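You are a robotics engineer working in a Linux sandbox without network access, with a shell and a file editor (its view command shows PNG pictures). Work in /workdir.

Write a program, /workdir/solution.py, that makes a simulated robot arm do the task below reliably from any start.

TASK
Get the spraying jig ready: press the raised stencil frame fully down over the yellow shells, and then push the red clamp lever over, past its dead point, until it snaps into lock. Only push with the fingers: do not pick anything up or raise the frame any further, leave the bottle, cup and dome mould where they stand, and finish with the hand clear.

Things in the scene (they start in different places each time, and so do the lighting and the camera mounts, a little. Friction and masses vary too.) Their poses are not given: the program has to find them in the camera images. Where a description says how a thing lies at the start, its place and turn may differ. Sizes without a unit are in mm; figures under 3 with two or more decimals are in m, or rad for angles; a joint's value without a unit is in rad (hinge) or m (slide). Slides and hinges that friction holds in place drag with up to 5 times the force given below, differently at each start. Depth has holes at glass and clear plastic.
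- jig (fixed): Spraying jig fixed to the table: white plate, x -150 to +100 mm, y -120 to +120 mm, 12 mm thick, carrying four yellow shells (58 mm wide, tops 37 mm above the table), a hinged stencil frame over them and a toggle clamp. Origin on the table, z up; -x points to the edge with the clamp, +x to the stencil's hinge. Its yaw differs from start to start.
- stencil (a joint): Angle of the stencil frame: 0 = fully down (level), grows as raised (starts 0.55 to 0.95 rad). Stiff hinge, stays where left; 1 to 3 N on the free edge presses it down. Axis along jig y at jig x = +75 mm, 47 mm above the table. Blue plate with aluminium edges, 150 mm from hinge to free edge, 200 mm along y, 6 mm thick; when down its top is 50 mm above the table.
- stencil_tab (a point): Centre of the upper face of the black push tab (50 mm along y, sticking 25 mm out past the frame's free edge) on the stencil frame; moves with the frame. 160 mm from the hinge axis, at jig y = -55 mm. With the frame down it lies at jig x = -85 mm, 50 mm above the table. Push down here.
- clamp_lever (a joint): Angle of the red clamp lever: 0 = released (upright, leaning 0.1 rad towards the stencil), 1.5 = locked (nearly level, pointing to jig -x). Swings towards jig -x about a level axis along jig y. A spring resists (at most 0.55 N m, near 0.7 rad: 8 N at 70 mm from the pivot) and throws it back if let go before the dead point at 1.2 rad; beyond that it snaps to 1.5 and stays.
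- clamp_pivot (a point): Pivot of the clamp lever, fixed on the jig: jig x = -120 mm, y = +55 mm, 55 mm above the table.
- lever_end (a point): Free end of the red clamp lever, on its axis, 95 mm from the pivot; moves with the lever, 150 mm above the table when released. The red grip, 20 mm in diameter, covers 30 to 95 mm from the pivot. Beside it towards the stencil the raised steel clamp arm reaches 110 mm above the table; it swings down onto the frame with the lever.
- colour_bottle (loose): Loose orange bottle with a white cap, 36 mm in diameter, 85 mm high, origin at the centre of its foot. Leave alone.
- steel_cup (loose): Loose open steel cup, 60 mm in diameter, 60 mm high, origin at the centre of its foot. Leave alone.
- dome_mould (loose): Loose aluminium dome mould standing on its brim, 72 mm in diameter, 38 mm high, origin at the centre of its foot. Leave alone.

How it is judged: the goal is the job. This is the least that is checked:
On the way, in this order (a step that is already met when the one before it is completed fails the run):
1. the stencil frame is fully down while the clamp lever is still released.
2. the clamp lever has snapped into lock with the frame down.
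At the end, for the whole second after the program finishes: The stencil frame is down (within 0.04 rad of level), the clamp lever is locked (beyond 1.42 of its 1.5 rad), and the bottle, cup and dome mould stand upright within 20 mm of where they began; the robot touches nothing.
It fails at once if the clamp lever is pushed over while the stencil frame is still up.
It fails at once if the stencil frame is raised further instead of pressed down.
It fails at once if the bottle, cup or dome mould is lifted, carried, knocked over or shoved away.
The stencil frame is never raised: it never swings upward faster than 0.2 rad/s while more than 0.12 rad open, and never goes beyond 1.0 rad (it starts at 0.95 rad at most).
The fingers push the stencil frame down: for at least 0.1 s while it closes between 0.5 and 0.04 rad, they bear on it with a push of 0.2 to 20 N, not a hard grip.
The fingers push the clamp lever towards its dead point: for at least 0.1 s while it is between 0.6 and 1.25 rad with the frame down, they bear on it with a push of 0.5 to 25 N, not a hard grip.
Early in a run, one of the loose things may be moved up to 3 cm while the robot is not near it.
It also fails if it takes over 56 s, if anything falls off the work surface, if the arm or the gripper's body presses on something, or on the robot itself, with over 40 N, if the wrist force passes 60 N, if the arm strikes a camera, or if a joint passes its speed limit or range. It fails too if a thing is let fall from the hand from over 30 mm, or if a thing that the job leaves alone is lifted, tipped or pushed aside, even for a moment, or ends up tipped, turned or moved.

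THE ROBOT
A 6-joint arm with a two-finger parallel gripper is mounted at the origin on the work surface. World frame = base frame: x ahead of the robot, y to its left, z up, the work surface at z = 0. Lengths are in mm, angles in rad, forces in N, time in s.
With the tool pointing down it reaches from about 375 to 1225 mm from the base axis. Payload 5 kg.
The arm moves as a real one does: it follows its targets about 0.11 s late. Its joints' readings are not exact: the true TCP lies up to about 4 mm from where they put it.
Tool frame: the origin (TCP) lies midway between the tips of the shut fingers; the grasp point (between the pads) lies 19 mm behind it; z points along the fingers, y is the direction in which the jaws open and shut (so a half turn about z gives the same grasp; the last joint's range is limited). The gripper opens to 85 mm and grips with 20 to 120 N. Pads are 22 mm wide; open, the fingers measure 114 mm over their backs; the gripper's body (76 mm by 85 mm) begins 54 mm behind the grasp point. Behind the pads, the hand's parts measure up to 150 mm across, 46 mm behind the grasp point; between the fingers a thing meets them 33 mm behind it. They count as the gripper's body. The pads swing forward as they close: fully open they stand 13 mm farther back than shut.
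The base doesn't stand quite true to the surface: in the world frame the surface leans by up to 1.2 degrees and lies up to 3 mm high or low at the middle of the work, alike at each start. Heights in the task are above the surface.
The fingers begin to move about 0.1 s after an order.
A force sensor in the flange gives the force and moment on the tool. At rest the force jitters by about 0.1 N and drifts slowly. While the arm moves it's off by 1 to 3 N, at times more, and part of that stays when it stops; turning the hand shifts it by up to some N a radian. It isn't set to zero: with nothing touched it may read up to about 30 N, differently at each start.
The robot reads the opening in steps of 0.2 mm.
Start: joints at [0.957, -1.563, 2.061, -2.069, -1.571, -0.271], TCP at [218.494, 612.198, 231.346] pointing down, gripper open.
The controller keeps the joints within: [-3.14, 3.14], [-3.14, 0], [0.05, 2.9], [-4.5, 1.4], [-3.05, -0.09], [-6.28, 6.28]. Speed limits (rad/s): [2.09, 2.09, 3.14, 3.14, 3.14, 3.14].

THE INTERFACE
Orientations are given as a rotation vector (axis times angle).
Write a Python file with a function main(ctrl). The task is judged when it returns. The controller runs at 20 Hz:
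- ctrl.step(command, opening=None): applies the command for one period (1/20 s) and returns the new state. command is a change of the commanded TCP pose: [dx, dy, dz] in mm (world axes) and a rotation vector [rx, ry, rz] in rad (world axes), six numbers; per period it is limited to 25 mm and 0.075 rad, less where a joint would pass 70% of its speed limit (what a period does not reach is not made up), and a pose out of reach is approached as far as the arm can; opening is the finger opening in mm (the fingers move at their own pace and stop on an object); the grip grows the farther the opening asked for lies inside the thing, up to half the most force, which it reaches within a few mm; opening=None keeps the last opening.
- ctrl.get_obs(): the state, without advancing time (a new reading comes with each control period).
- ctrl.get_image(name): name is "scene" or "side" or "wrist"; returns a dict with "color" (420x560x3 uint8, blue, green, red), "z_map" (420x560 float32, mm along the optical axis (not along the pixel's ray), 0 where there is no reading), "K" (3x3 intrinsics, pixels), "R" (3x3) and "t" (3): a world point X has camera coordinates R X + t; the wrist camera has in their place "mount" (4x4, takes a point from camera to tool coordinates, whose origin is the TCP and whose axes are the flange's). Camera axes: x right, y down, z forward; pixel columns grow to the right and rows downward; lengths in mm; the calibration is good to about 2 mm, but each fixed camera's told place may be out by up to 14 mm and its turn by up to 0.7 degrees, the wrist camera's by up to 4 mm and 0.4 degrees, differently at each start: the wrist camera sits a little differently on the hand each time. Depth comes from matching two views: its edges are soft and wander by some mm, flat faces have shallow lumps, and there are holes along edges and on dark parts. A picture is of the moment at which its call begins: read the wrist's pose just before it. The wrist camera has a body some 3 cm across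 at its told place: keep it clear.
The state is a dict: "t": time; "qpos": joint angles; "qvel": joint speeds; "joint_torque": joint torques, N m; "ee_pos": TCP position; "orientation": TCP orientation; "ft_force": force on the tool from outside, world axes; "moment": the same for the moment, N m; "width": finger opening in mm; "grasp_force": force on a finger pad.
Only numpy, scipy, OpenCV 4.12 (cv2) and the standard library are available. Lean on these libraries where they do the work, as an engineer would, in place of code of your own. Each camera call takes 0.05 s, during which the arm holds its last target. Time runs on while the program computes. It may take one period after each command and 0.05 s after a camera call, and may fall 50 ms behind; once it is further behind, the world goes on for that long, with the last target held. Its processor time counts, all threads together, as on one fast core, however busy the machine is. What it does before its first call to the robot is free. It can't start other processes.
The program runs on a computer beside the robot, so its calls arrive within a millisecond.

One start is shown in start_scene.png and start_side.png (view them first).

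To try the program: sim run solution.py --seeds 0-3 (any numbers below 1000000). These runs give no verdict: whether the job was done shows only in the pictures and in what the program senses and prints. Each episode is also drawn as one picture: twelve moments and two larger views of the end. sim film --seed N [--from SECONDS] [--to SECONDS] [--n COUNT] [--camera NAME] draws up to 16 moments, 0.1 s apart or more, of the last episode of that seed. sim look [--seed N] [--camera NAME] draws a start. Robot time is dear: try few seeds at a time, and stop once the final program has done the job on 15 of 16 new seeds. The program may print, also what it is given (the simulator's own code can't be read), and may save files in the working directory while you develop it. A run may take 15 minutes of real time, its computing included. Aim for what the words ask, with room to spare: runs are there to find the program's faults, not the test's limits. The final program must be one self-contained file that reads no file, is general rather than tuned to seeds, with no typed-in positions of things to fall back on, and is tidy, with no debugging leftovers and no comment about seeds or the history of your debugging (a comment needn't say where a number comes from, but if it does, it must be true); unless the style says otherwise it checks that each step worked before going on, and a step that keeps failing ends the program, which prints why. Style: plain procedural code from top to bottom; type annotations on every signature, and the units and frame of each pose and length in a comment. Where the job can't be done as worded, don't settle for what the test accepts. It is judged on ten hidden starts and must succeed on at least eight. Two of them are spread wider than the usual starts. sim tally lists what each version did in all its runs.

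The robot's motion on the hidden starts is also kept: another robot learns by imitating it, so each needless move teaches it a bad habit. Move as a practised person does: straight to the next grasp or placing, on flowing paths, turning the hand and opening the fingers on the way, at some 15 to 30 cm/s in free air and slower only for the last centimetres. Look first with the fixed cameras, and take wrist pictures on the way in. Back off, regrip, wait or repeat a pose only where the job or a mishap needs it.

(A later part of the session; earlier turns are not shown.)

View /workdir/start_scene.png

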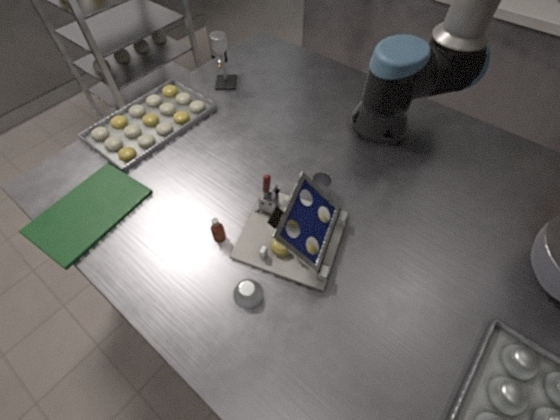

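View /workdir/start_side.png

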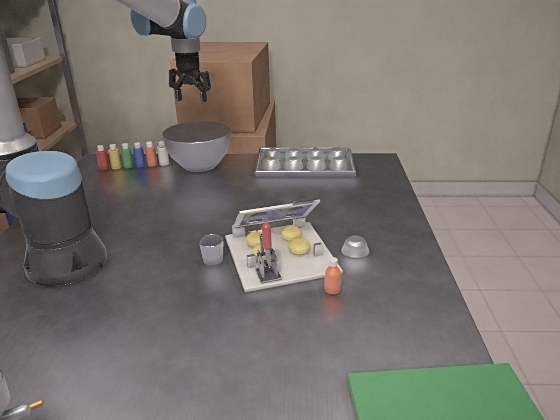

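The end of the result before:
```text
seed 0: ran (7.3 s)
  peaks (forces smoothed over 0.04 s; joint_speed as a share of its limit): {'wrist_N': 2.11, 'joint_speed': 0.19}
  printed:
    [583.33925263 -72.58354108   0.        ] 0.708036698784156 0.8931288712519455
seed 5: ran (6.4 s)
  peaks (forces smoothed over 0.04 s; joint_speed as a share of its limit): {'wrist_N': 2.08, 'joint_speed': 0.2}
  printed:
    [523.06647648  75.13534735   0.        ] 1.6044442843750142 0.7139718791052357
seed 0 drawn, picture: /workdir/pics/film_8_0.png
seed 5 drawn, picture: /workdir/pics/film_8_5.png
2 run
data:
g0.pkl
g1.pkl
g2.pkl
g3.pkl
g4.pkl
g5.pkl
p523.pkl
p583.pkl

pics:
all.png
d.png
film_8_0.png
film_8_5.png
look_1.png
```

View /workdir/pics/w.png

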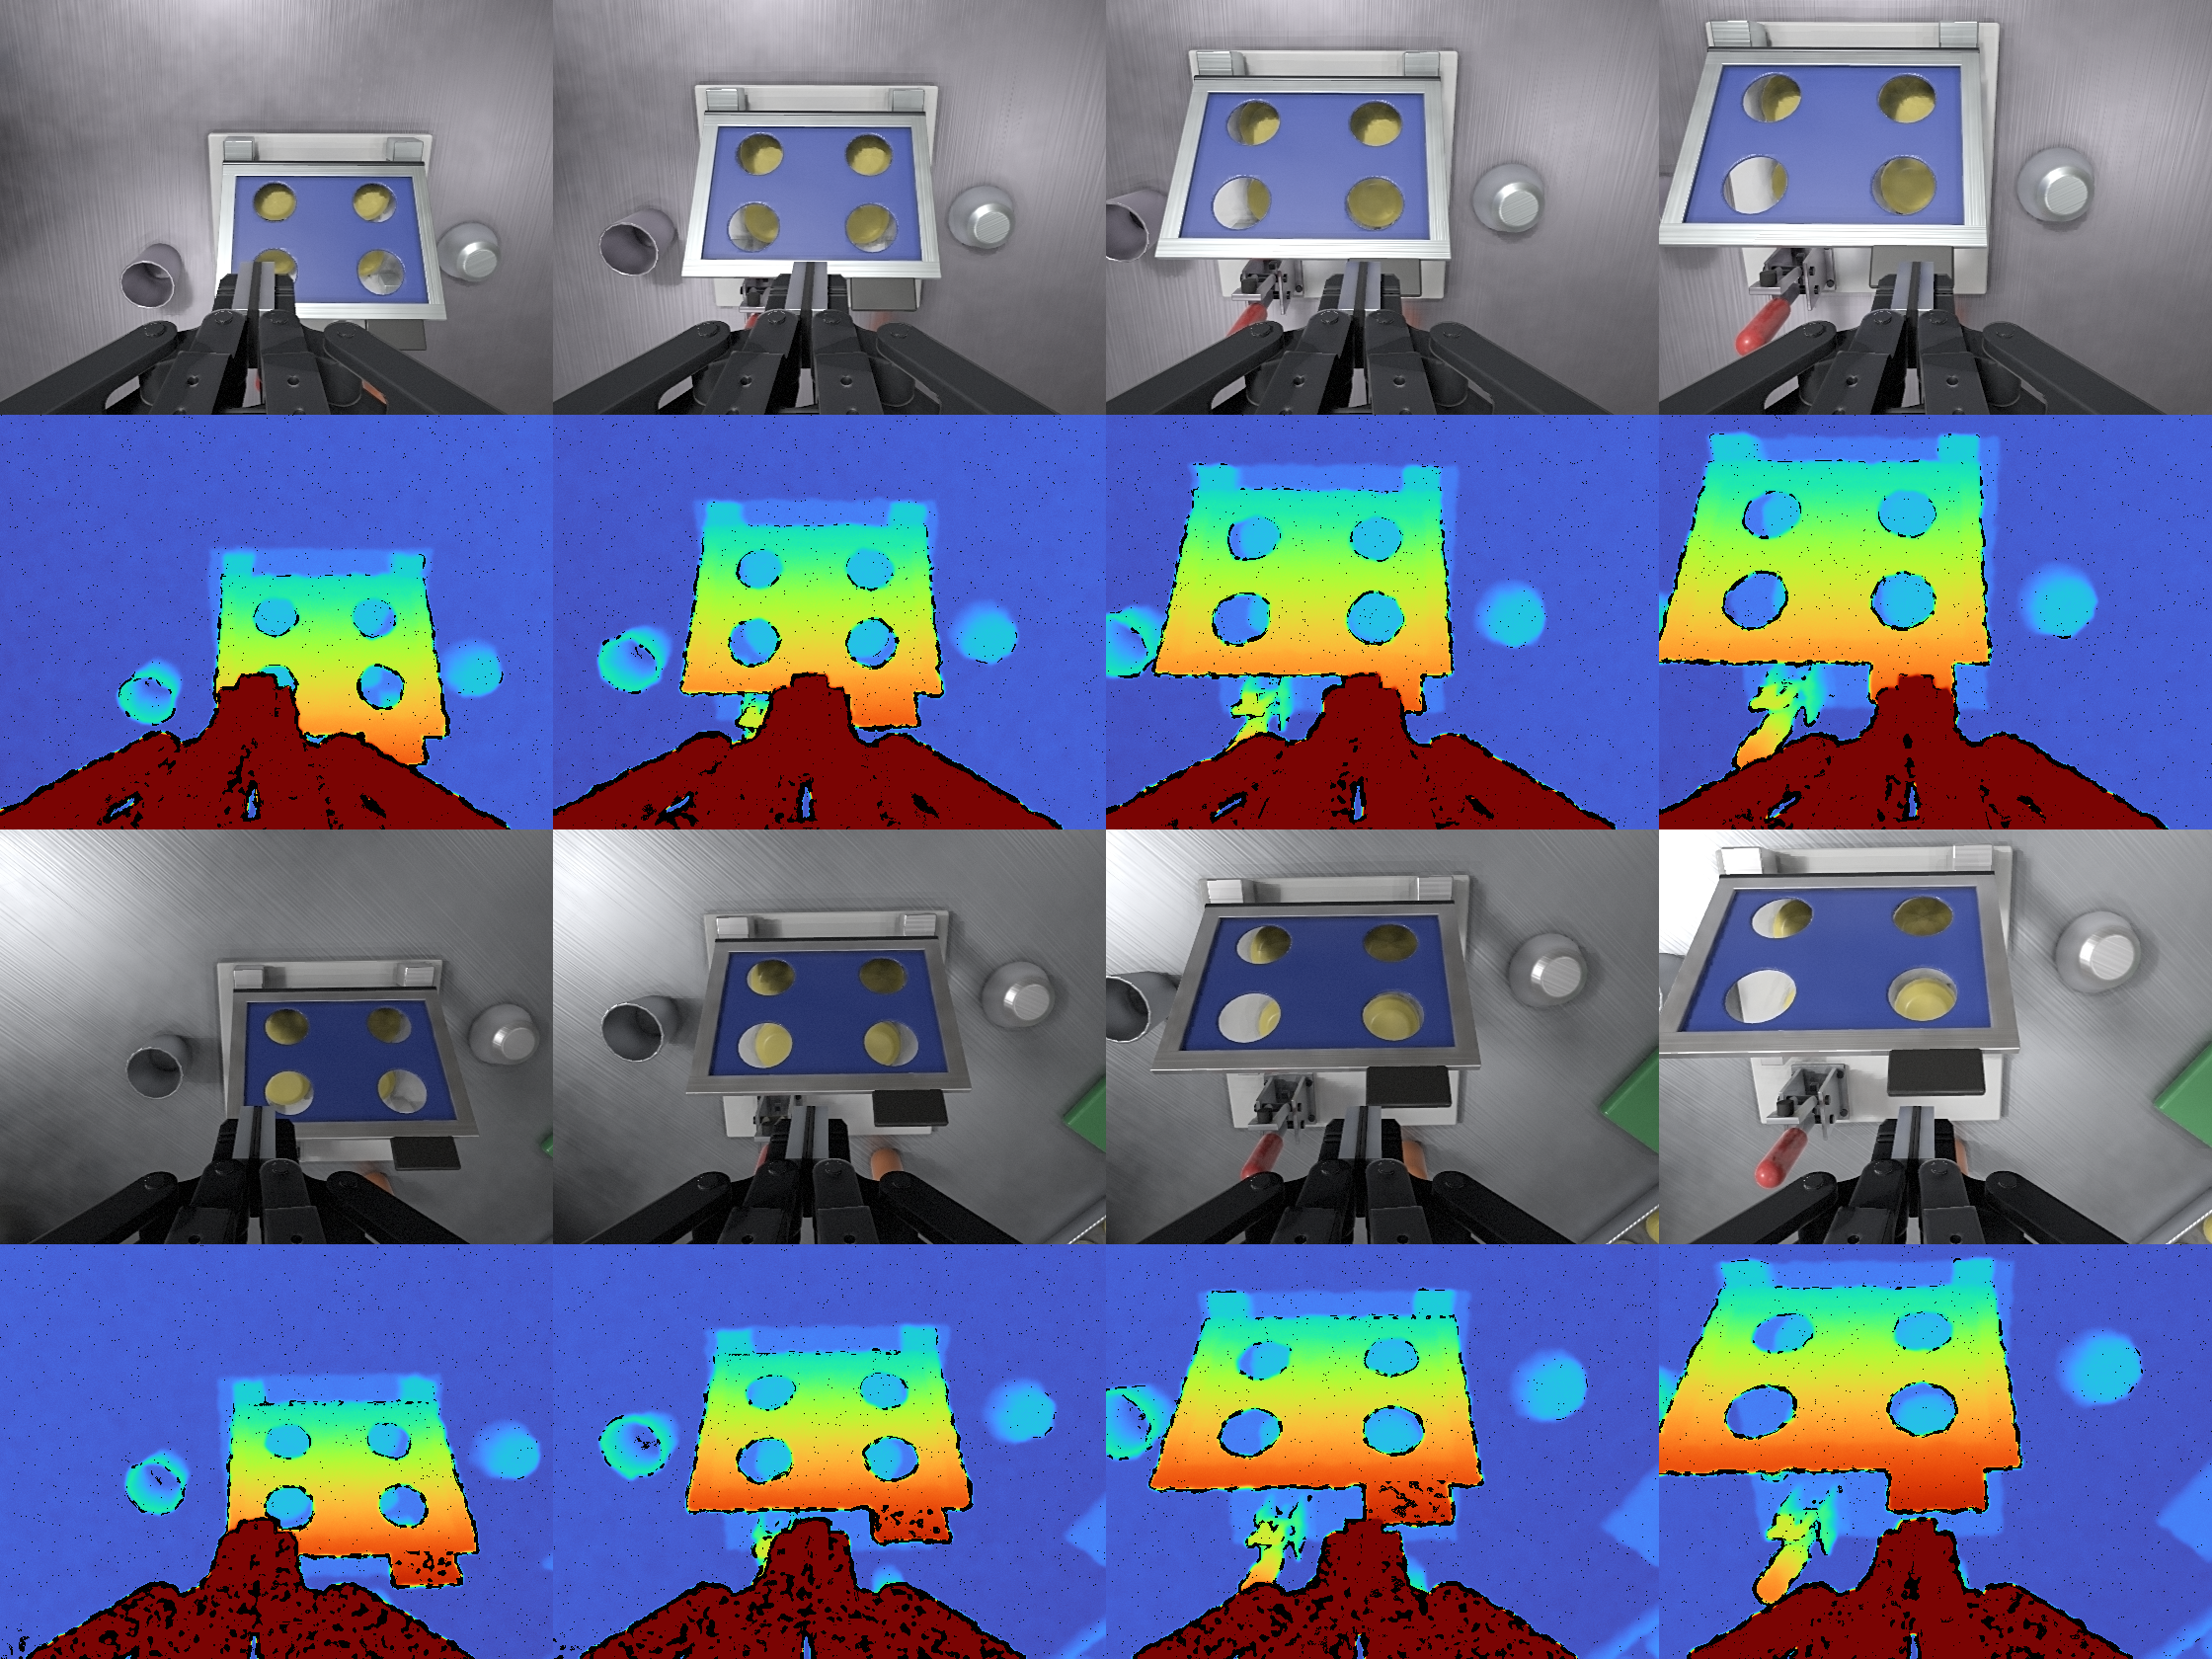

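```bash
cd /workdir; cat > off.py <<'E'
import pickle,cv2,numpy as np,glob
from scipy.spatial.transform import Rotation as Ro
np.set_printoptions(suppress=True,precision=1)
def plane(Q,tols):
    for tol in tols:
        cc=Q.mean(0);nn=np.linalg.svd(Q-cc,full_matrices=False)[2][2];Q=Q[abs((Q-cc)@nn)<tol]
    return cc,nn*np.sign(nn[2])
for f in sorted(glob.glob('data/p*.pkl')):
  for n,ob,c in pickle.load(open(f,'rb'))[:5]:
    z=c['z_map'];v,u=np.mgrid[:420,:560]
    if n=='wrist':
        Rt=Ro.from_rotvec(ob['orientation']).as_matrix();R=Rt@c['mount'][:3,:3];o=Rt@c['mount'][:3,3]+ob['ee_pos']
    else: R=c['R'].T;o=-R@c['t']
    rays=np.stack([u,v,np.ones_like(u)],-1)@np.linalg.inv(c['K']).T@R.T;P=o+rays*z[...,None]
    tc,up=plane(P[(z>0)&(abs(P[...,2])<25)&(np.hypot(P[...,0]-600,P[...,1])<400)],(12,6,3,3,3))
    hsv=cv2.cvtColor(c['color'],cv2.COLOR_BGR2HSV)
    b=cv2.inRange(hsv,(105,60,30),(130,255,255))
    N,L,S,_=cv2.connectedComponentsWithStats(b);b=L==1+S[1:,4].argmax()
    e=cv2.erode(b.astype(np.uint8),np.ones((5,5)))>0
    cc,nn=plane(P[e&(z>0)],(10,5,3,3))
    y=np.cross(up,nn);y/=np.linalg.norm(y);x=np.cross(y,nn)
    r=rays[b];W=o+r*(((cc-o)@nn)/(r@nn))[:,None]
    rect=cv2.minAreaRect(((W-cc)@np.c_[x,y]).astype(np.float32));C=cc+np.c_[x,y]@rect[0];a=np.arccos(nn@up)
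    H=C+75*x
    print(n,'lean',np.degrees(up[:2]).round(2).tolist(),'z',round(tc[2]-((np.array([600,0])-tc[:2])@up[:2]),1),'yaw',np.degrees(np.arctan2(-y[0],y[1])).round(1),'a',a.round(3),'H',H,'h',((H-tc)@up).round(1),np.round(rect[1],1),round(rect[2],1),np.median(hsv[b],0))
    if n=='wrist':
        F=(P-H)@np.c_[-x,y,nn]
        def med(r0,r1,y0,y1):
            m=(z>0)&(F[...,0]>r0)&(F[...,0]<r1)&(F[...,1]>y0)&(F[...,1]<y1)&(abs(F[...,2])<12);return np.median(F[m][:,2]).round(1) if m.any() else None
        G=(o+rays*(((H-o)@nn)/(rays@nn))[...,None]-H)@np.c_[-x,y]
        print('     alu',med(139,146,-90,90),'tab',med(156,168,-72,-38))
        Rj=np.c_[np.cross(y,up),y,up];org=H-Rj@[75,0,47]
        red=((hsv[...,0]<5)|(hsv[...,0]>170))&(hsv[...,1]>90)&(z>0);J=(P-org)@Rj
        red&=J[...,2]>85
        if red.sum()>50: print('     red',red.sum(),np.percentile(J[red],[3,50,97],axis=0).T.tolist().__repr__()[:0],np.percentile(J[red],[3,50,97],axis=0).T.ravel())
        m=(z>0)&(J[...,2]>20)&(J[...,2]<160)
        T=(P-ob['ee_pos'])@Rt
        m=(z>0)&(T[...,2]>-30)&(T[...,2]<-8)&(abs(T[...,1])<30)&(abs(T[...,0])<30);print('     finger',np.percentile(T[m],[3,50,97],axis=0).T.ravel())
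        im=cv2.remap(c['color'],*[np.float32(q) for q in (lambda X:(X[...,0]/X[...,2],X[...,1]/X[...,2]))(((H+(-x)*(np.arange(800)/4-10)[:,None,None]+y*(np.arange(960)/4-120)[None,:,None])-o)@R@c['K'].T)],cv2.INTER_LINEAR)
        if abs(ob['ee_pos'][2]-280)<3: cv2.imwrite('pics/rect.png',im)
E
python3 off.py
```

View /workdir/pics/rect.png

```text
scene lean [0.08, -0.14] z 9.4 yaw 91.5 a 0.73 H [519.  150.3  55.1] h 45.2 [117.5 165.3] 1.6 [116.  97. 161.]
wrist lean [-0.41, -0.18] z 4.9 yaw 91.8 a 0.706 H [516.6 153.7  50.7] h 45.9 [122.2 172.7] 0.3 [115. 108. 173.]
     alu 3.2 tab 3.0
     finger [ -3.   11.8  14.4 -11.2   1.5  14.2 -29.5 -20.6  -9.2]
wrist lean [-0.4, -0.19] z 4.3 yaw 91.7 a 0.706 H [516.6 153.8  50. ] h 45.8 [122.4 172.8] 0.0 [115. 104. 180.]
     alu 3.2 tab 2.9
     finger [ -2.3  11.7  14.3 -11.5   1.5  14.  -29.4 -20.8  -9.2]
wrist lean [-0.39, -0.2] z 3.9 yaw 91.8 a 0.706 H [516.3 153.9  49.4] h 45.6 [172.9 122.5] 89.9 [115. 107. 184.]
     alu 3.2 tab 3.3
     red 376  [-115.  -106.3  -84.3   40.    51.7   63.9   90.5  108.9  155.7]
     finger [ -1.2  12.3  14.3 -11.4   1.9  14.4 -29.4 -20.6  -9.4]
wrist lean [-0.38, -0.19] z 3.6 yaw 91.7 a 0.706 H [516.3 154.   49. ] h 45.5 [122.6 173. ] 0.0 [115. 110. 187.]
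     alu 3.2 tab 3.5
     red 1361  [-114.6 -106.7 -102.5   43.4   48.8   62.3   96.5  129.5  150.2]
     finger [ -3.5  11.8  14.4 -10.9   2.   14.1 -29.4 -20.7  -9.1]
scene lean [0.28, -0.92] z 5.0 yaw 41.0 a 0.9 H [640.8 -23.1  52.1] h 47.7 [119.7 171. ] 0.8 [116. 116. 103.]
wrist lean [0.01, -0.35] z 4.4 yaw 41.4 a 0.897 H [649.6 -25.5  50.5] h 46.3 [173.8 124. ] 89.9 [115. 156.  96.]
     alu 3.1 tab 2.9
     finger [ -4.9   7.2   9.4 -11.7   1.9  14.6 -29.5 -21.2  -9.5]
wrist lean [0.03, -0.35] z 4.3 yaw 41.3 a 0.894 H [649.6 -24.9  50.1] h 46.0 [173.8 123.1] 90.0 [114. 154. 104.]
     alu 3.1 tab 2.8
     red 57  [-111.3   21.8   32.9  -24.2  -14.8   60.5  107.5  309.8  341.3]
     finger [ -4.6   7.3   9.3 -11.    2.2  14.8 -29.5 -21.2  -9.6]
wrist lean [0.04, -0.34] z 4.2 yaw 41.4 a 0.895 H [649.3 -24.5  49.6] h 45.6 [174.  123.3] 89.9 [115. 151. 111.]
     alu 3.1 tab 3.2
     red 749  [-113.9 -105.2    1.3  -45.6   50.5   62.7   97.2  127.6  295.6]
     finger [ -1.5   7.6   9.4 -10.4   2.8  14.7 -29.4 -20.9  -9.6]
wrist lean [0.05, -0.35] z 4.2 yaw 41.4 a 0.897 H [649.2 -24.3  49.2] h 45.3 [174.3 123.4] 90.0 [114. 143. 153.]
     alu 3.1 tab 3.0
     red 1242  [-120.4 -107.3 -102.5   45.3   50.9   61.9   96.1  139.7  151.3]
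     finger [  1.4   7.7   9.3 -10.5   2.5  13.9 -29.6 -21.2  -9.6]
```

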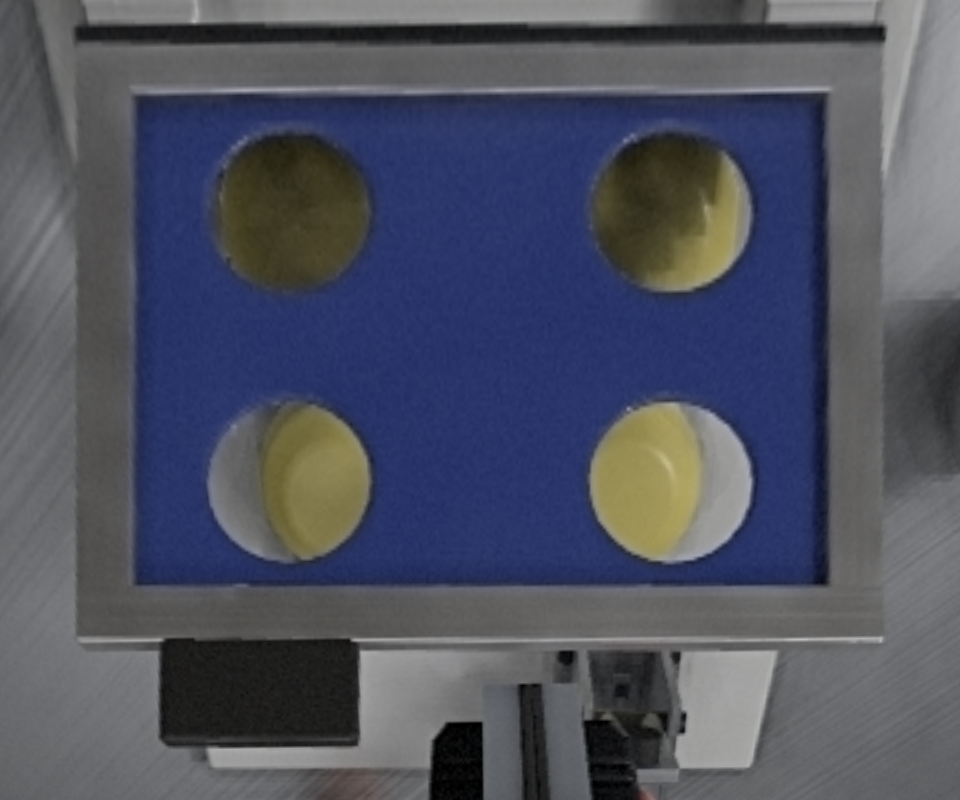

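```bash
cd /workdir; cat > solution.py <<'E'
"""Press the stencil frame of the spraying jig down, then push its clamp lever into lock.

Lengths are in mm, angles in rad, forces in N, times in s. A pose is a 4x4 matrix from the named
frame to the world (robot base) frame. Jig frame: origin on the table, z up, +x towards the
stencil's hinge. The hand works with shut fingers pointing down, its camera on the hinge's side.
"""
from typing import Any

import cv2
import numpy as np
from scipy.interpolate import CubicSpline
from scipy.spatial.transform import Rotation

# The jig (mm, jig frame).
HINGE = np.array([75.0, 0.0, 47.0])        # middle of the stencil's hinge axis
PIVOT = np.array([-120.0, 55.0, 55.0])     # pivot of the clamp lever
FIELD_SIZE = np.array([123.0, 173.0])      # blue field of the stencil: across and along the hinge
FIELD_RADIUS = 75.0                        # hinge axis to the centre of the blue field
TAB_RADIUS = 162.0                         # hinge axis to where the fingertips' edge meets the tab
TAB_Y = -55.0                              # middle of the tab
TAB_RISE = 3.0                             # top of the tab over the hinge axis, frame down
GRIP_RADIUS = 10.0                         # half the thickness of the lever's red grip
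PUSH_RADIUS = 75.0                         # pivot to where the fingertips' edge meets the grip
LEVER_LEAN = 0.1                           # rad: the released lever's lean towards the stencil
FRAME_DOWN = 0.02                          # rad: the frame counts as down below this
LEVER_LOCKED = 1.42                        # rad: the lever counts as locked beyond this

# The hand and its motion.
PAD_HALF_WIDTH = 11.0                      # mm along tool x, TCP to the edge of the pads
TOOL_IN_JIG = np.diag([1.0, -1.0, -1.0])   # tool axes in the jig frame
PERIOD = 0.05                              # s
FREE_SPEED = 280.0                         # mm/s in free air
PUSH_SPEED = 100.0                         # mm/s while pushing the frame or the lever
TOUCH_SPEED = 50.0                         # mm/s when meeting them
SEAT_SPEED = 12.0                          # mm/s when seating the frame on its stop
ACCELERATION = 700.0                       # mm/s^2
SEAT_MARGIN = 5.0                          # mm above the expected stop at which seating begins
SEAT_FORCE = 4.0                           # N above the hinge's drag that tells of the stop
FORCE_LIMIT = 32.0                         # N: more than any push of this job needs
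ATTEMPTS = 3


class StepFailed(Exception):
    """A step of the job could not be done; the message says why."""


def transform(pose: np.ndarray, points: np.ndarray) -> np.ndarray:
    """Take points (mm) from the pose's frame to its parent frame."""
    return points @ pose[:3, :3].T + pose[:3, 3]


def make_pose(axes: np.ndarray, origin: np.ndarray) -> np.ndarray:
    """Pose with the given axes (columns) and origin (mm), both in the parent frame."""
    return np.vstack([np.column_stack([axes, origin]), [0.0, 0.0, 0.0, 1.0]])


def unit(vector: np.ndarray) -> np.ndarray:
    """The vector scaled to length one."""
    return vector / np.linalg.norm(vector)


def tool_pose(obs: dict) -> np.ndarray:
    """Measured pose of the tool (mm, world frame)."""
    return make_pose(Rotation.from_rotvec(obs["orientation"]).as_matrix(), obs["ee_pos"])


# ---------------------------------------------------------------- seeing

def take_picture(ctrl: Any, name: str) -> dict:
    """A picture with "hsv" colours and the camera's "pose" (mm, world frame) added."""
    tool = tool_pose(ctrl.get_obs())
    view = dict(ctrl.get_image(name))
    if name == "wrist":
        view["pose"] = tool @ view["mount"]
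    else:
        view["pose"] = np.linalg.inv(make_pose(view["R"], view["t"]))
    view["hsv"] = cv2.cvtColor(cv2.blur(view["color"], (3, 3)), cv2.COLOR_BGR2HSV)
    return view


def pixel_rays(view: dict, columns: np.ndarray, rows: np.ndarray) -> np.ndarray:
    """Rays through pixels (world axes), 1 mm long along the optical axis."""
    pixels = np.column_stack([columns, rows, np.ones(len(rows))])
    return pixels @ (view["pose"][:3, :3] @ np.linalg.inv(view["K"])).T


def depth_points(view: dict, mask: np.ndarray | bool, stride: int) -> np.ndarray:
    """Points (mm, world frame) of every stride-th row and column of the mask."""
    rows, columns = np.nonzero((mask & (view["z_map"] > 0))[::stride, ::stride])
    rows, columns = rows * stride, columns * stride
    return view["pose"][:3, 3] + pixel_rays(view, columns, rows) * view["z_map"][rows, columns, None]


def fit_plane(points: np.ndarray) -> tuple[np.ndarray, np.ndarray]:
    """A point (mm) and the upward normal of the plane that most points lie on, in their frame."""
    inliers = points
    for _ in range(6):
        centre = inliers.mean(axis=0)
        normal = np.linalg.eigh(np.cov(inliers.T))[1][:, 0]
        distance = np.abs((points - centre) @ normal)
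        inliers = points[distance <= 2.5 * np.median(distance)]
    return centre, normal * np.sign(normal[2])


def blue_patches(view: dict, saturation: int) -> list[np.ndarray]:
    """Masks of the largest blue patches of at least this saturation, largest first."""
    blue = cv2.inRange(view["hsv"], (104, saturation, 20), (130, 255, 255))
    _, labels, stats, _ = cv2.connectedComponentsWithStats(blue)
    areas = stats[1:, cv2.CC_STAT_AREA]
    return [labels == i + 1 for i in np.argsort(-areas)[:3] if areas[i] > 300]


def fit_field(view: dict, patch: np.ndarray) -> tuple[np.ndarray, np.ndarray, float] | None:
    """Read a patch as the raised blue field: centre (mm, world), normal, and size error (mm)."""
    points = depth_points(view, patch, 1 + int(np.sqrt(patch.sum() / 3000)))
    if len(points) < 100:
        return None
    centre, normal = fit_plane(points)
    if not (40.0 < centre[2] < 170.0 and 0.25 < np.arccos(normal[2]) < 1.2):
        return None
    along = unit(np.cross([0.0, 0.0, 1.0], normal))
    axes = np.column_stack([np.cross(along, normal), along])
    # Colour edges are sharper than depth edges, so the outline is cast onto the plane.
    hull = cv2.convexHull(cv2.findNonZero(patch.astype(np.uint8)))[:, 0]
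    rays, eye = pixel_rays(view, hull[:, 0], hull[:, 1]), view["pose"][:3, 3]
    outline = (eye + rays * ((centre - eye) @ normal / (rays @ normal))[:, None] - centre) @ axes
    low, high = outline.min(axis=0), outline.max(axis=0)
    return centre + axes @ (low + high) / 2, normal, float(np.abs(high - low - FIELD_SIZE).max())


def find_jig(view: dict, tolerance: float) -> tuple[np.ndarray, float] | None:
    """Jig pose (mm, world) and stencil angle, if the blue field's size fits within tolerance (mm)."""
    best = None
    for saturation in (70, 50, 35, 100):
        for patch in blue_patches(view, saturation):
            field = fit_field(view, patch)
            if field is not None and (best is None or field[2] < best[2]):
                best = field
        if best is not None and best[2] < tolerance / 3:
            break
    if best is None or best[2] > tolerance:
        return None
    centre, normal, _ = best
    points = depth_points(view, True, 6)
    near = np.linalg.norm(points - centre, axis=1) < 400.0
    _, up = fit_plane(points[near & (np.abs(points[:, 2]) < 30.0)])
    along = unit(np.cross(up, normal))
    axes = np.column_stack([np.cross(along, up), along, up])
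    hinge = centre + FIELD_RADIUS * np.cross(along, normal)
    return make_pose(axes, hinge - axes @ HINGE), float(np.arccos(normal @ up))


def mount_error(view: dict) -> np.ndarray:
    """How far off the wrist camera sees the shut fingers (mm, tool frame; x and y only)."""
    to_tool = view["mount"] @ np.linalg.inv(view["pose"])
    points = transform(to_tool, depth_points(view, view["z_map"] < 180.0, 2))
    x, y, _ = points[np.all(np.abs(points - [10.0, 0.0, -19.0]) < [15.0, 25.0, 10.0], axis=1)].T
    if len(x) < 50:
        return np.zeros(3)
    middle = np.percentile(y, [3, 97]).mean()
    face = np.median(x[np.abs(y - middle) < 8.0])
    return np.clip([face - PAD_HALF_WIDTH, middle, 0.0], -5.0, 5.0)


def measure_frame(view: dict, jig: np.ndarray) -> float:
    """Angle of the stencil frame, from whatever part of its blue field is in the picture."""
    blue = cv2.inRange(view["hsv"], (104, 45, 20), (130, 255, 255)) > 0
    points = transform(np.linalg.inv(jig), depth_points(view, blue, 4))
    reach = np.linalg.norm((points - HINGE)[:, [0, 2]], axis=1)
    points = points[(np.abs(points[:, 1]) < 85.0) & (reach < 135.0) & (points[:, 2] > 38.0)]
    if len(points) < 100:
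        raise StepFailed("the wrist camera cannot see the stencil frame to check it")
    _, normal = fit_plane(points)
    return float(np.arctan2(normal[0], normal[2]))


def measure_lever(view: dict, jig: np.ndarray) -> float:
    """Angle of the clamp lever at which its grip best fits the red points in the picture."""
    hue, saturation, _ = cv2.split(view["hsv"])
    red = ((hue < 7) | (hue > 168)) & (saturation > 70)
    points = transform(np.linalg.inv(jig), depth_points(view, red, 1)) - PIVOT
    reach = np.linalg.norm(points, axis=1)
    points = points[(np.abs(points[:, 1]) < 15.0) & (reach > 35.0) & (reach < 100.0)]
    if len(points) < 30:
        raise StepFailed("the wrist camera cannot see the clamp lever to check it")
    # The grip's visible skin lies up to one radius off its axis, on the side that is pushed.
    skin = np.sqrt(np.maximum(GRIP_RADIUS ** 2 - (points[:, 1] - np.median(points[:, 1])) ** 2, 0.0))
    bearing = np.arctan2(-points[:, 0], points[:, 2])
    return float(np.median(bearing + np.arcsin(skin / np.linalg.norm(points, axis=1))) + LEVER_LEAN)


# ---------------------------------------------------------------- moving
# "hand" holds the commanded TCP "position" (mm, world), "rotation" (tool to world), "velocity"
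# (mm/s, world), and the force sensor's "zero" (N, world).

def step_to(ctrl: Any, hand: dict, position: np.ndarray, rotation: Rotation) -> np.ndarray:
    """Command a TCP pose (mm, world) for one period; return the force on the tool (N, world)."""
    shift = position - hand["position"]
    obs = ctrl.step(np.r_[shift, (rotation * hand["rotation"].inv()).as_rotvec()], opening=0.0)
    hand.update(position=position, rotation=rotation, velocity=shift / PERIOD)
    return obs["ft_force"] - hand["zero"]


def follow(ctrl: Any, hand: dict, jig: np.ndarray, route: list[tuple[np.ndarray, float]]) -> None:
    """Flow through a route of (TCP point in mm, jig frame; top speed there in mm/s).

    The hand turns to its working attitude on the way and leaves at the last point's speed.
    """
    points = np.vstack([hand["position"], transform(jig, np.array([point for point, _ in route]))])
    knots = np.r_[0.0, np.cumsum(np.linalg.norm(np.diff(points, axis=0), axis=1))]
    entry_speed = np.linalg.norm(hand["velocity"])
    entry = (1, hand["velocity"] / entry_speed) if entry_speed > TOUCH_SPEED else "natural"
    curve = CubicSpline(knots, points, bc_type=(entry, "natural"))

    # Fastest speed along the curve that keeps to the route's speeds and to the acceleration.
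    samples = np.linspace(0.0, knots[-1], int(knots[-1]) + 2)
    lengths = np.linalg.norm(np.diff(curve(samples), axis=0), axis=1)
    tops = np.array([FREE_SPEED] + [speed for _, speed in route])
    speeds = np.maximum(tops[:-1], tops[1:])[np.searchsorted(knots[1:-1], samples)]
    speeds[np.searchsorted(samples, knots[:-1])] = tops[:-1]
    bend = np.linalg.norm(curve(samples, 2), axis=1)
    speeds = np.minimum(speeds, np.sqrt(2.0 * ACCELERATION / (bend + 1e-6)))
    speeds[0], speeds[-1] = entry_speed, tops[-1]
    travelled = np.r_[0.0, np.cumsum(lengths)]
    gaps = np.abs(travelled[:, None] - travelled)
    speeds = np.sqrt((speeds ** 2 + 2.0 * ACCELERATION * gaps).min(axis=1))
    times = np.r_[0.0, np.cumsum(2.0 * lengths / (speeds[:-1] + speeds[1:]))]

    start = hand["rotation"]
    turn = (Rotation.from_matrix(jig[:3, :3] @ TOOL_IN_JIG) * start.inv()).as_rotvec()
    for share in np.linspace(0.0, 1.0, int(np.ceil(times[-1] / PERIOD)) + 1)[1:]:
        position = curve(np.interp(share * times[-1], times, samples))
        rotation = Rotation.from_rotvec(turn * share ** 2 * (3.0 - 2.0 * share)) * start
        force = step_to(ctrl, hand, position, rotation)
        if np.linalg.norm(force) > FORCE_LIMIT:
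            back = ctrl.get_obs()["ee_pos"] + 5.0 * unit(force)
            step_to(ctrl, hand, back, rotation)
            raise StepFailed(f"the hand ran into something ({np.linalg.norm(force):.0f} N)")


def tab_point(angle: float) -> np.ndarray:
    """TCP (mm, jig frame) at which the fingertips' edge rests on the tab at this stencil angle."""
    edge = Rotation.from_euler("y", angle).apply([-TAB_RADIUS, TAB_Y, TAB_RISE])
    return HINGE + edge + [PAD_HALF_WIDTH, 0.0, 0.0]


def lever_point(angle: float) -> np.ndarray:
    """TCP (mm, jig frame) at which the fingertips' edge rests on the grip at this lever angle."""
    edge = Rotation.from_euler("y", LEVER_LEAN - angle).apply([GRIP_RADIUS, 0.0, PUSH_RADIUS])
    return PIVOT + edge + [PAD_HALF_WIDTH, 0.0, 0.0]


# ---------------------------------------------------------------- the job

def locate_from_afar(ctrl: Any) -> tuple[np.ndarray, float]:
    """Rough jig pose (mm, world) and stencil angle from the scene camera."""
    for _ in range(ATTEMPTS):
        found = find_jig(take_picture(ctrl, "scene"), tolerance=40.0)
        if found is not None:
            return found
    raise StepFailed("the scene camera cannot find the raised stencil frame")


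def approach(ctrl: Any, hand: dict, jig: np.ndarray, angle: float) -> tuple[np.ndarray, float]:
    """Head for the tab; return jig pose (mm, world) and stencil angle as seen on the way in."""
    lookout = tab_point(angle) + [30.0, 20.0, 90.0]     # mm, jig frame
    heading = unit(transform(np.linalg.inv(jig), hand["position"]) - lookout)
    run_in = lookout + 60.0 * unit(heading + [0.3, 0.2, 0.45])
    follow(ctrl, hand, jig, [(run_in, FREE_SPEED), (lookout, 150.0)])
    hand["zero"] = ctrl.get_obs()["ft_force"]
    for _ in range(ATTEMPTS):
        view = take_picture(ctrl, "wrist")
        found = find_jig(view, tolerance=12.0)
        if found is not None:
            jig, angle = found
            jig[:3, 3] -= hand["rotation"].apply(mount_error(view))
            return jig, angle
        hand["velocity"] = np.zeros(3)
    raise StepFailed("the wrist camera cannot find the raised stencil frame")


def seat_frame(ctrl: Any, hand: dict, jig: np.ndarray) -> None:
    """Press straight down until the force rises above the hinge's drag: the frame is on its stop."""
    up = jig[:3, 2]
    drag = np.inf
    for _ in range(int(2.5 * SEAT_MARGIN / (SEAT_SPEED * PERIOD))):
        force = step_to(ctrl, hand, hand["position"] - up * SEAT_SPEED * PERIOD, hand["rotation"]) @ up
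        drag = min(drag, force)
        if force > min(drag + SEAT_FORCE, FORCE_LIMIT):
            break
    hand["velocity"] = np.zeros(3)


def press_frame(ctrl: Any, hand: dict, jig: np.ndarray, angle: float) -> None:
    """Push the tab down along its arc, and check the frame while lifting off towards the lever."""
    last = SEAT_MARGIN / TAB_RADIUS
    for _ in range(ATTEMPTS):
        first = max(angle, 2.0 * last)
        route = [(tab_point(first) + 12.0 * unit(np.array([np.sin(first), 0.0, 1.5])), 2 * TOUCH_SPEED),
                 (tab_point(first), TOUCH_SPEED)]
        route += [(tab_point(a), PUSH_SPEED) for a in np.linspace(first, last, 8)[1:-1]]
        follow(ctrl, hand, jig, route + [(tab_point(last), SEAT_SPEED)])
        seat_frame(ctrl, hand, jig)
        follow(ctrl, hand, jig, [(tab_point(0.0) + [0.0, 4.0, 35.0], 150.0)])
        angle = measure_frame(take_picture(ctrl, "wrist"), jig)
        if angle < FRAME_DOWN:
            print(f"stencil frame is down ({angle:.3f} rad)")
            return
        follow(ctrl, hand, jig, [(tab_point(angle) + [10.0, 0.0, 50.0], 0.0)])
    raise StepFailed(f"the stencil frame stays {angle:.2f} rad open")


def lock_lever(ctrl: Any, hand: dict, jig: np.ndarray) -> None:
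    """Come in over the clamp arm, push the lever past its dead point, lift clear and check it."""
    behind = lever_point(0.0) + [12.0, 0.0, 2.0]        # mm, jig frame
    lead_in = [(behind + [8.0, -55.0, -2.0], 200.0)]
    for last in np.linspace(1.36, 1.44, ATTEMPTS):
        route = lead_in + [(behind, 2 * TOUCH_SPEED), (lever_point(0.0), TOUCH_SPEED)]
        route += [(lever_point(a), PUSH_SPEED) for a in np.linspace(0.0, last, 8)[1:-1]]
        follow(ctrl, hand, jig, route + [(lever_point(last), 0.0)])
        follow(ctrl, hand, jig, [(lever_point(last) + [0.0, 0.0, 120.0], 0.0)])
        angle = measure_lever(take_picture(ctrl, "wrist"), jig)
        if angle > LEVER_LOCKED:
            print(f"clamp lever is locked ({angle:.2f} rad)")
            return
        lead_in = [(behind + [0.0, 0.0, 60.0], 150.0)]
    raise StepFailed(f"the clamp lever does not lock (it stands at {angle:.2f} rad)")


def main(ctrl: Any) -> None:
    """Find the jig, press its stencil frame down and lock its clamp."""
    obs = ctrl.get_obs()
    hand = {"position": np.array(obs["ee_pos"]), "rotation": Rotation.from_rotvec(obs["orientation"]),
            "velocity": np.zeros(3), "zero": np.array(obs["ft_force"])}
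    try:
        jig, angle = locate_from_afar(ctrl)
        jig, angle = approach(ctrl, hand, jig, angle)
        press_frame(ctrl, hand, jig, angle)
        lock_lever(ctrl, hand, jig)
    except StepFailed as reason:
        print(f"stopped: {reason}")
E
cat > off2.py <<'E'
import pickle,glob,time,numpy as np,solution as S
np.set_printoptions(suppress=True,precision=1)
class C:
    def __init__(s,o,c): s.o,s.c=o,c
    def get_obs(s): return s.o
    def get_image(s,n): return s.c
def go(n,o,c):
    t=time.process_time();v=S.take_picture(C(o,c),n);r=S.find_jig(v,40 if n=='scene' else 12)
    m=S.mount_error(v) if n=='wrist' else None
    print(n,r and (r[0][:3,3],round(np.degrees(np.arctan2(r[0][1,0],r[0][0,0])),1),round(r[1],3)),m,round(time.process_time()-t,3))
for f in sorted(glob.glob('data/g*')):
    d=pickle.load(open(f,'rb'));go('scene',d['obs'],d['scene'])
for f in sorted(glob.glob('data/p*')):
    for l in pickle.load(open(f,'rb'))[:5]: go(*l)
E
OMP_NUM_THREADS=1 python3 off2.py
cat > mock.py <<'E'
# kinematic dry run of the paths
import numpy as np,solution as S,cv2,time
from scipy.spatial.transform import Rotation as R
def run(yaw,org,a):
    jig=S.make_pose(R.from_euler('z',yaw).as_matrix(),np.array(org,float));tr=[]
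    class C:
        p=np.array([218.5,612,231.])
        def get_obs(s): return dict(ee_pos=s.p.copy(),orientation=np.array([-2.568,-1.81,0]),ft_force=np.array([0,0,max(0,50-s.p[2])*10]))
        def step(s,c,opening=None): s.p=s.p+c[:3];tr.append(np.r_[S.transform(np.linalg.inv(jig),s.p),np.linalg.norm(c[:3])*20,np.linalg.norm(c[3:])]);return s.get_obs()
    S.take_picture=lambda *a:None;S.find_jig=lambda v,tolerance:(jig.copy(),a);S.mount_error=lambda v:np.zeros(3);S.measure_frame=lambda *a:0;S.measure_lever=lambda *a:1.5
    S.main(C());return np.array(tr)
im=np.full((1100,1500,3),255,np.uint8)
for (yaw,org,a),col in zip([(.5,(600,-70,0),.95),(1.57,(520,0,0),.75),(2.3,(520,200,0),.55)],[(0,0,255),(0,150,0),(255,0,0)]):
    T=run(yaw,org,a);print(len(T)*.05,T[:,4].max())
    for i,t in enumerate(T):
        for (u,v) in [((t[0]+220)*1.6,700-t[2]*2.),(750+(t[1]+100)*1.6,700-t[2]*2.),(i*7,1090-t[3]*1.2)]:
            if v>0 and (u<750 or u!=(t[0]+220)*1.6): cv2.circle(im,(int(u),int(v)),2,col,-1)
cv2.imwrite('pics/path.png',im)
E
python3 mock.py
```

View /workdir/pics/path.png

```text
scene (array([656.2, 122. ,  -8.9]), np.float64(70.3), 0.938) None 0.009
scene (array([583.1, -71.1,   5.2]), np.float64(41.0), 0.9) None 0.008
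scene (array([498.2, -86. ,  -5.1]), np.float64(105.2), 0.667) None 0.006
scene (array([527.1, 204. ,  -9.8]), np.float64(108.8), 0.611) None 0.007
scene (array([520.2,  75.5,   8.8]), np.float64(92.1), 0.721) None 0.006
scene (array([606.2, 117.2,   8.2]), np.float64(98.0), 0.943) None 0.011
scene (array([520.2,  75.6,   8.8]), np.float64(92.1), 0.719) None 0.007
wrist (array([519.7,  78.6,   4. ]), np.float64(91.9), 0.704) [2.6 1.2 0. ] 0.011
wrist (array([519.1,  78.8,   3. ]), np.float64(91.7), 0.706) [2.5 1.4 0. ] 0.011
wrist (array([518.9,  79. ,   2.3]), np.float64(91.8), 0.707) [2.4 1.8 0. ] 0.012
wrist (array([518.7,  79.1,   1.9]), np.float64(91.6), 0.706) [2.5 1.6 0. ] 0.012
scene (array([583.1, -71.2,   5. ]), np.float64(41.1), 0.901) None 0.007
wrist (array([593.1, -74.8,   3.5]), np.float64(41.4), 0.896) [-2.6  1.9  0. ] 0.009
wrist (array([593.1, -74.3,   3. ]), np.float64(41.3), 0.895) [-2.8  1.8  0. ] 0.009
wrist (array([593. , -74. ,   2.7]), np.float64(41.4), 0.895) [-2.6  2.1  0. ] 0.01
wrist (array([592.7, -73.9,   2.5]), np.float64(41.4), 0.896) [-2.6  1.7  0. ] 0.01
stencil frame is down (0.000 rad)
clamp lever is locked (1.50 rad)
9.0 0.016796798104228173
stencil frame is down (0.000 rad)
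clamp lever is locked (1.50 rad)
8.25 0.009158998482835856
stencil frame is down (0.000 rad)
clamp lever is locked (1.50 rad)
7.300000000000001 0.03652305700547037
```

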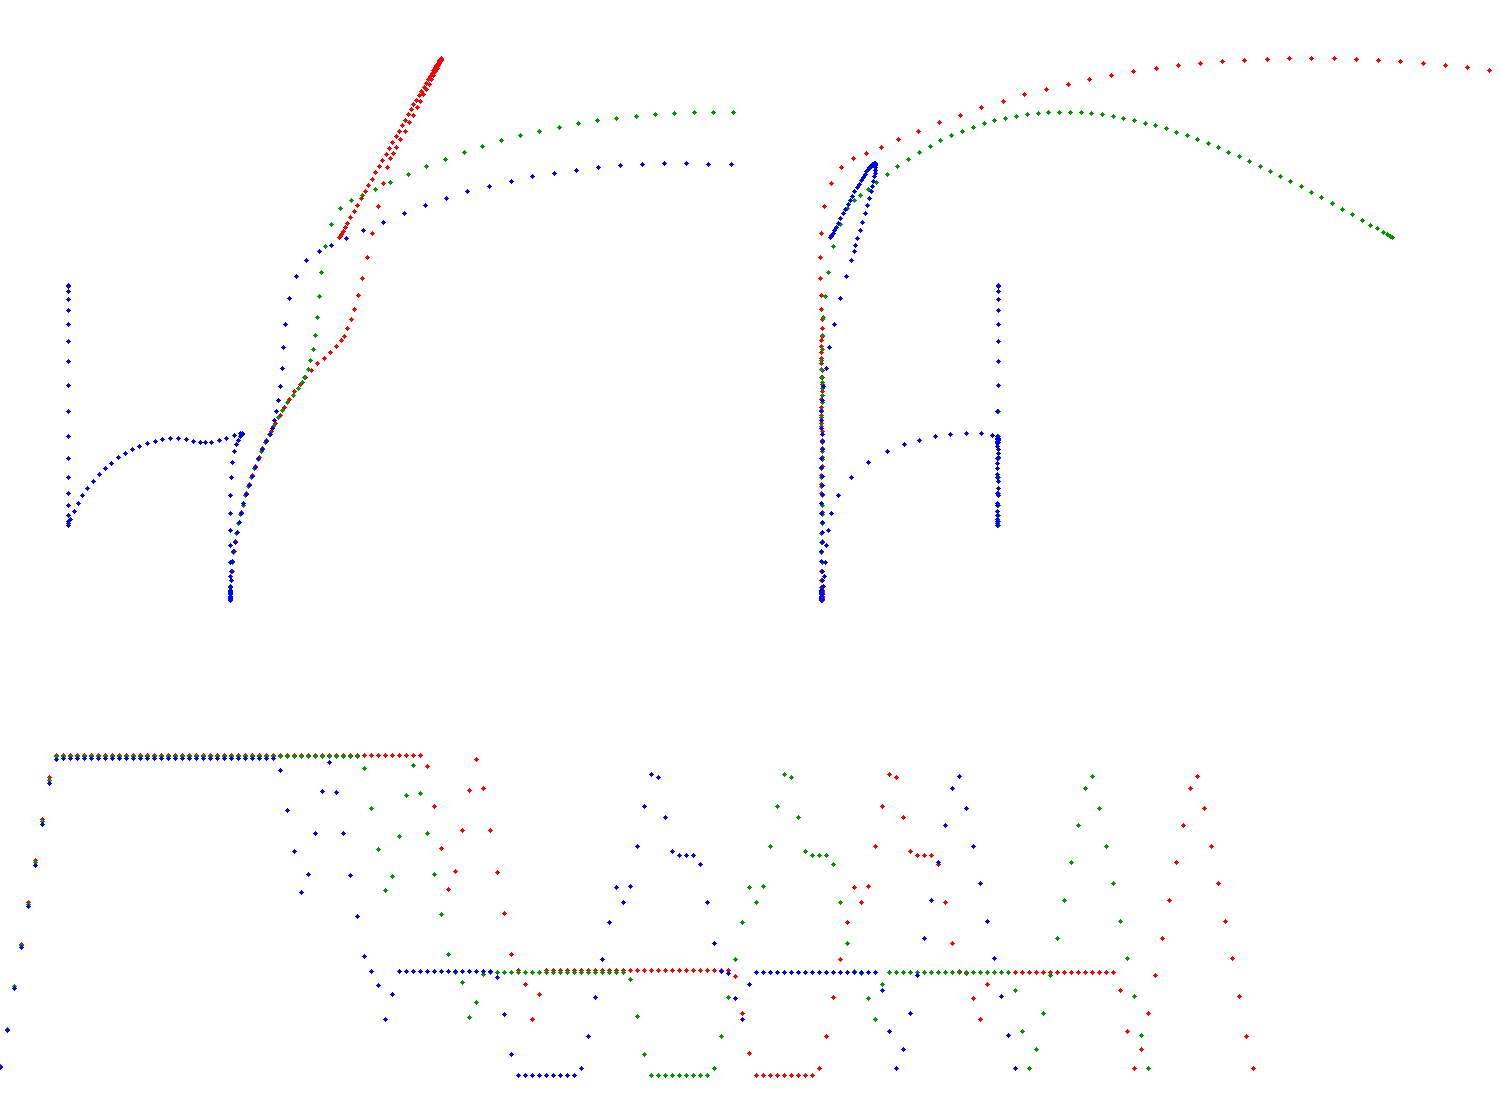

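```bash
cd /workdir; python3 - <<'E'
s=open('solution.py').read()
s=s.replace('''    entry = (1, hand["velocity"] / entry_speed) if entry_speed > TOUCH_SPEED else "natural"
''','''    moving = entry_speed > TOUCH_SPEED
    entry = (1, hand["velocity"] / entry_speed) if moving else "natural"
''')
s=s.replace("tops = np.array([FREE_SPEED] + [speed","tops = np.array([entry_speed if moving else FREE_SPEED] + [speed")
s=s.replace("[30.0, 20.0, 90.0]","[50.0, 35.0, 85.0]").replace("(lookout, 150.0)","(lookout, 190.0)").replace("unit(heading + [0.3, 0.2, 0.45])","unit(heading + [0.4, 0.3, 0.7])")
s=s.replace("[0.0, 4.0, 35.0], 150.0)","[0.0, 4.0, 35.0], 180.0)").replace("[8.0, -55.0, -2.0], 200.0)","[8.0, -55.0, -2.0], 180.0)")
open('solution.py','w').write(s)
E
cat > mkdev.sh <<'X'
cp solution.py dev.py
cat >> dev.py <<'E'

_main=main
def main(ctrl):
    import pickle
    log=[];pics=[];jigs=[]
    class P:
        def get_obs(s): return ctrl.get_obs()
        def step(s,c,opening=None):
            o=ctrl.step(c,opening);log.append((np.array(c),o));return o
        def get_image(s,n):
            o=ctrl.get_obs();c=ctrl.get_image(n);pics.append((n,o,c));return c
    global approach
    _a=approach
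    def approach(c,h,j,a):
        r=_a(c,h,j,a);jigs.extend([(j,a),r]);print('jig',r[0][:3,3].round(1),'yaw %.0f a %.2f'%(np.degrees(np.arctan2(r[0][1,0],r[0][0,0])),r[1]),'coarse err',(j[:3,3]-r[0][:3,3]).round(1));return r
    _main(P())
    pickle.dump((log,pics,jigs),open('/workdir/data/r%d_%d.pkl'%tuple(jigs[1][0][:2,3]),'wb'))
E
X
sh mkdev.sh; sim run dev.py --seeds 0,5
cat > tr.py <<'E'
import pickle,sys,numpy as np,solution as S
np.set_printoptions(suppress=True,precision=1)
log,pics,jigs=pickle.load(open(sys.argv[1],'rb'));J=jigs[1][0];Ji=np.linalg.inv(J);z=pics[1][1]['ft_force'];p=pics[0][1]['ee_pos'].copy()
for c,o in log:
    p=p+c[:3]
    if o['t']>pics[1][1]['t']-.2: print('%.2f'%o['t'],S.transform(Ji,p),S.transform(Ji,o['ee_pos']),(o['ft_force']-z)@J[:3,:3],o['width'],round(o['grasp_force'],1))
E
ls data; python3 tr.py $(ls data/r*|head -1)
```

```text
seed 0: ran (7.6 s)
  peaks (forces smoothed over 0.04 s; joint_speed as a share of its limit): {'wrist_N': 36.59, 'joint_speed': 0.25}
  printed:
    jig [593.4 -71.3   3.1] yaw 41 a 0.90 coarse err [-10.3   0.2   2.1]
    stopped: the hand ran into something (42 N)
seed 5: ran (6.55 s)
  peaks (forces smoothed over 0.04 s; joint_speed as a share of its limit): {'wrist_N': 43.98, 'joint_speed': 0.27}
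  printed:
    jig [517.7  76.4   2.6] yaw 92 a 0.71 coarse err [ 2.5 -0.9  6.1]
    stopped: the hand ran into something (50 N)
seed 0 drawn, picture: /workdir/pics/film_10_0.png
seed 5 drawn, picture: /workdir/pics/film_10_5.png
2 run
g0.pkl
g1.pkl
g2.pkl
g3.pkl
g4.pkl
g5.pkl
p523.pkl
p583.pkl
r517_76.pkl
r593_-71.pkl
2.35 [ 53.5  -0.4 267.8] [ 76.4  13.4 277.9] [1.3 1.9 0.8] 0.0 0.0
2.40 [ 42.7  -7.2 262.3] [ 65.4   6.6 273.1] [-0.6  1.2  0.9] 0.0 0.0
2.45 [ 32.3 -13.7 256.6] [ 54.5  -0.2 268. ] [-0.2  0.6  1.5] 0.0 0.0
2.50 [ 23.2 -19.5 251.5] [ 43.8  -6.9 262.6] [0.5 0.2 1.3] 0.0 0.0
2.55 [ 15.4 -24.4 247.1] [ 33.8 -13.1 257.3] [0. 0. 0.] 0.0 0.0
2.65 [  8.1 -29.3 242. ] [ 19.2 -22.  249. ] [0.7 0.5 1. ] 0.0 0.0
2.70 [  1.6 -33.9 235.7] [ 14.  -25.5 245.9] [1.8 0.6 1.8] 0.0 0.0
2.75 [ -4.  -38.3 228.4] [  8.2 -29.6 241.4] [1.1 0.6 1. ] 0.0 0.0
2.80 [ -8.9 -42.2 220.4] [  2.3 -33.9 235.6] [ 0.6 -0.2  1.3] 0.0 0.0
2.85 [-13.2 -45.7 211.9] [ -3.2 -38.1 228.6] [0.7 0.1 0.7] 0.0 0.0
2.90 [-17.1 -48.7 203. ] [ -8.1 -42.  220.7] [ 0.3 -0.8  0.7] 0.0 0.0
2.95 [-20.6 -51.1 193.8] [-12.6 -45.4 212.3] [ 0.6 -0.7  1.1] 0.0 0.0
3.00 [-23.9 -53.1 184.4] [-16.6 -48.4 203.5] [-0.8 -0.4  1. ] 0.0 0.0
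3.05 [-26.8 -54.2 176.1] [-20.2 -50.8 194.3] [ 0.1 -0.3 -0.8] 0.0 0.0
3.10 [-29.1 -54.8 169.3] [-23.5 -52.6 185.4] [0.6 0.4 0.5] 0.0 0.0
3.15 [-30.9 -55.  164.1] [-26.3 -53.8 177.3] [-0.7  0.1 -0.2] 0.0 0.0
3.20 [-32.7 -55.1 159.4] [-28.6 -54.4 170.5] [ 0.  -0.9  0.7] 0.0 0.0
3.25 [-34.6 -55.  155.6] [-30.7 -54.8 164.9] [1.  0.7 1.2] 0.0 0.0
3.30 [-36.2 -55.  153. ] [-32.6 -54.9 160.2] [0.8 0.2 1.6] 0.0 0.0
3.35 [-38.6 -55.  149.8] [-34.4 -54.9 156.4] [1.2 0.  0.7] 0.0 0.0
3.40 [-41.9 -55.  146. ] [-36.4 -54.9 153.1] [0.9 0.3 0.1] 0.0 0.0
3.45 [-45.1 -55.  142.3] [-38.9 -55.1 149.9] [1.8 4.4 7. ] -0.0 2.8
3.50 [-48.  -55.  138.3] [-41.8 -55.1 146.4] [1.7 4.4 5.9] -0.0 2.8
3.55 [-50.7 -55.  134.1] [-44.8 -55.1 142.6] [1.4 3.6 6.4] -0.0 2.8
3.60 [-53.3 -55.  129.8] [-47.7 -55.1 138.6] [2.7 4.4 6.2] -0.0 2.8
3.65 [-55.7 -55.  125.5] [-50.4 -55.1 134.4] [2.2 4.1 5.8] -0.0 2.8
3.70 [-58.1 -55.  121.1] [-53.1 -55.1 130.3] [0.9 3.9 7.2] -0.0 2.8
3.75 [-60.3 -55.  116.7] [-55.6 -55.2 126. ] [-1.   4.4  7.2] -0.0 2.8
3.80 [-62.4 -55.  112.2] [-58.  -55.2 121.6] [-1.6  4.2  7.4] -0.0 2.8
3.85 [-64.3 -55.  107.6] [-60.2 -55.2 117.2] [-2.   4.7  7.1] -0.0 2.8
3.90 [-66.1 -55.  102.9] [-62.3 -55.2 112.7] [-0.5  3.8  6.2] -0.0 2.7
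3.95 [-67.7 -55.   98.3] [-64.3 -55.2 108.1] [-1.7  4.8  7.7] -0.0 2.7
4.00 [-69.2 -55.   93.5] [-66.1 -55.2 103.5] [-2.1  3.   7.1] -0.0 2.7
4.05 [-70.6 -55.   88.7] [-67.8 -55.2  98.8] [-2.8  2.8  8.1] -0.0 2.7
4.10 [-71.8 -55.   83.9] [-69.3 -55.3  94.1] [-2.6  3.9  7.6] -0.0 2.7
4.15 [-72.8 -55.   79.1] [-70.7 -55.3  89.4] [-3.2  3.8  6.8] -0.0 2.7
4.20 [-73.7 -55.   74.2] [-71.9 -55.3  84.5] [-3.3  3.6  7.2] -0.0 2.7
4.25 [-74.5 -55.   69.3] [-73.  -55.3  79.7] [-3.   2.8  7.5] -0.0 2.7
4.30 [-75.  -55.   64.3] [-74.  -55.3  74.8] [-3.8  4.   7.5] -0.0 2.7
4.35 [-75.5 -55.   59.6] [-74.7 -55.3  69.9] [-3.4  2.3  7.4] -0.0 2.7
4.40 [-75.7 -55.   56.5] [-75.3 -55.3  65.1] [-4.4  1.2  6.7] -0.0 2.7
4.45 [-75.8 -55.   55. ] [-75.8 -55.3  61. ] [-3.7  1.3  6.3] -0.0 2.7
4.50 [-75.8 -55.   54.4] [-76.  -55.3  58. ] [-4.4  1.2  5.4] -0.0 2.7
4.55 [-75.8 -55.   53.8] [-76.2 -55.3  56.1] [-5.3  1.6  5.8] -0.0 2.7
4.60 [-75.8 -55.   53.2] [-76.2 -55.3  55. ] [-5.4  1.6  6.1] -0.0 2.7
4.65 [-75.8 -55.   52.6] [-76.3 -55.3  54.2] [-4.7  1.7  5.9] -0.0 2.7
4.70 [-75.8 -55.   52. ] [-76.3 -55.3  53.6] [-5.1  2.   6.3] -0.0 2.7
4.75 [-75.8 -55.   51.4] [-76.3 -55.3  53. ] [-4.5  2.1  6.2] -0.0 2.7
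4.80 [-75.8 -55.   50.8] [-76.3 -55.3  52.4] [-5.   2.1  5.5] -0.0 2.7
4.85 [-75.8 -55.   50.2] [-76.3 -55.3  51.8] [-4.7  2.4  5.8] -0.0 2.7
4.90 [-75.8 -55.   49.6] [-76.3 -55.3  51.2] [-4.7  2.3  5.7] -0.0 2.7
4.95 [-75.8 -55.   49. ] [-76.3 -55.3  50.6] [-4.5  2.6  6. ] -0.0 2.7
5.00 [-75.8 -55.   48.4] [-76.3 -55.3  50. ] [-4.5  2.6  6.2] -0.0 2.7
5.05 [-75.8 -55.   47.8] [-76.3 -55.3  49.4] [-3.9  2.2  6.1] 0.0 2.8
5.10 [-75.8 -55.   47.2] [-76.3 -55.3  48.8] [-3.6  1.8  6.3] 0.0 2.9
5.15 [-75.8 -55.   46.6] [-76.3 -55.5  48.4] [-0.4 12.2 29.9] 0.0 14.5
5.20 [-75.8 -54.9  47.5] [-76.3 -55.6  48.1] [ 1.7 21.  45.6] 0.0 22.4
5.25 [-76.2 -53.5  52.7] [-76.3 -55.5  48.4] [-0.1 13.7 29.3] 0.0 14.5
```

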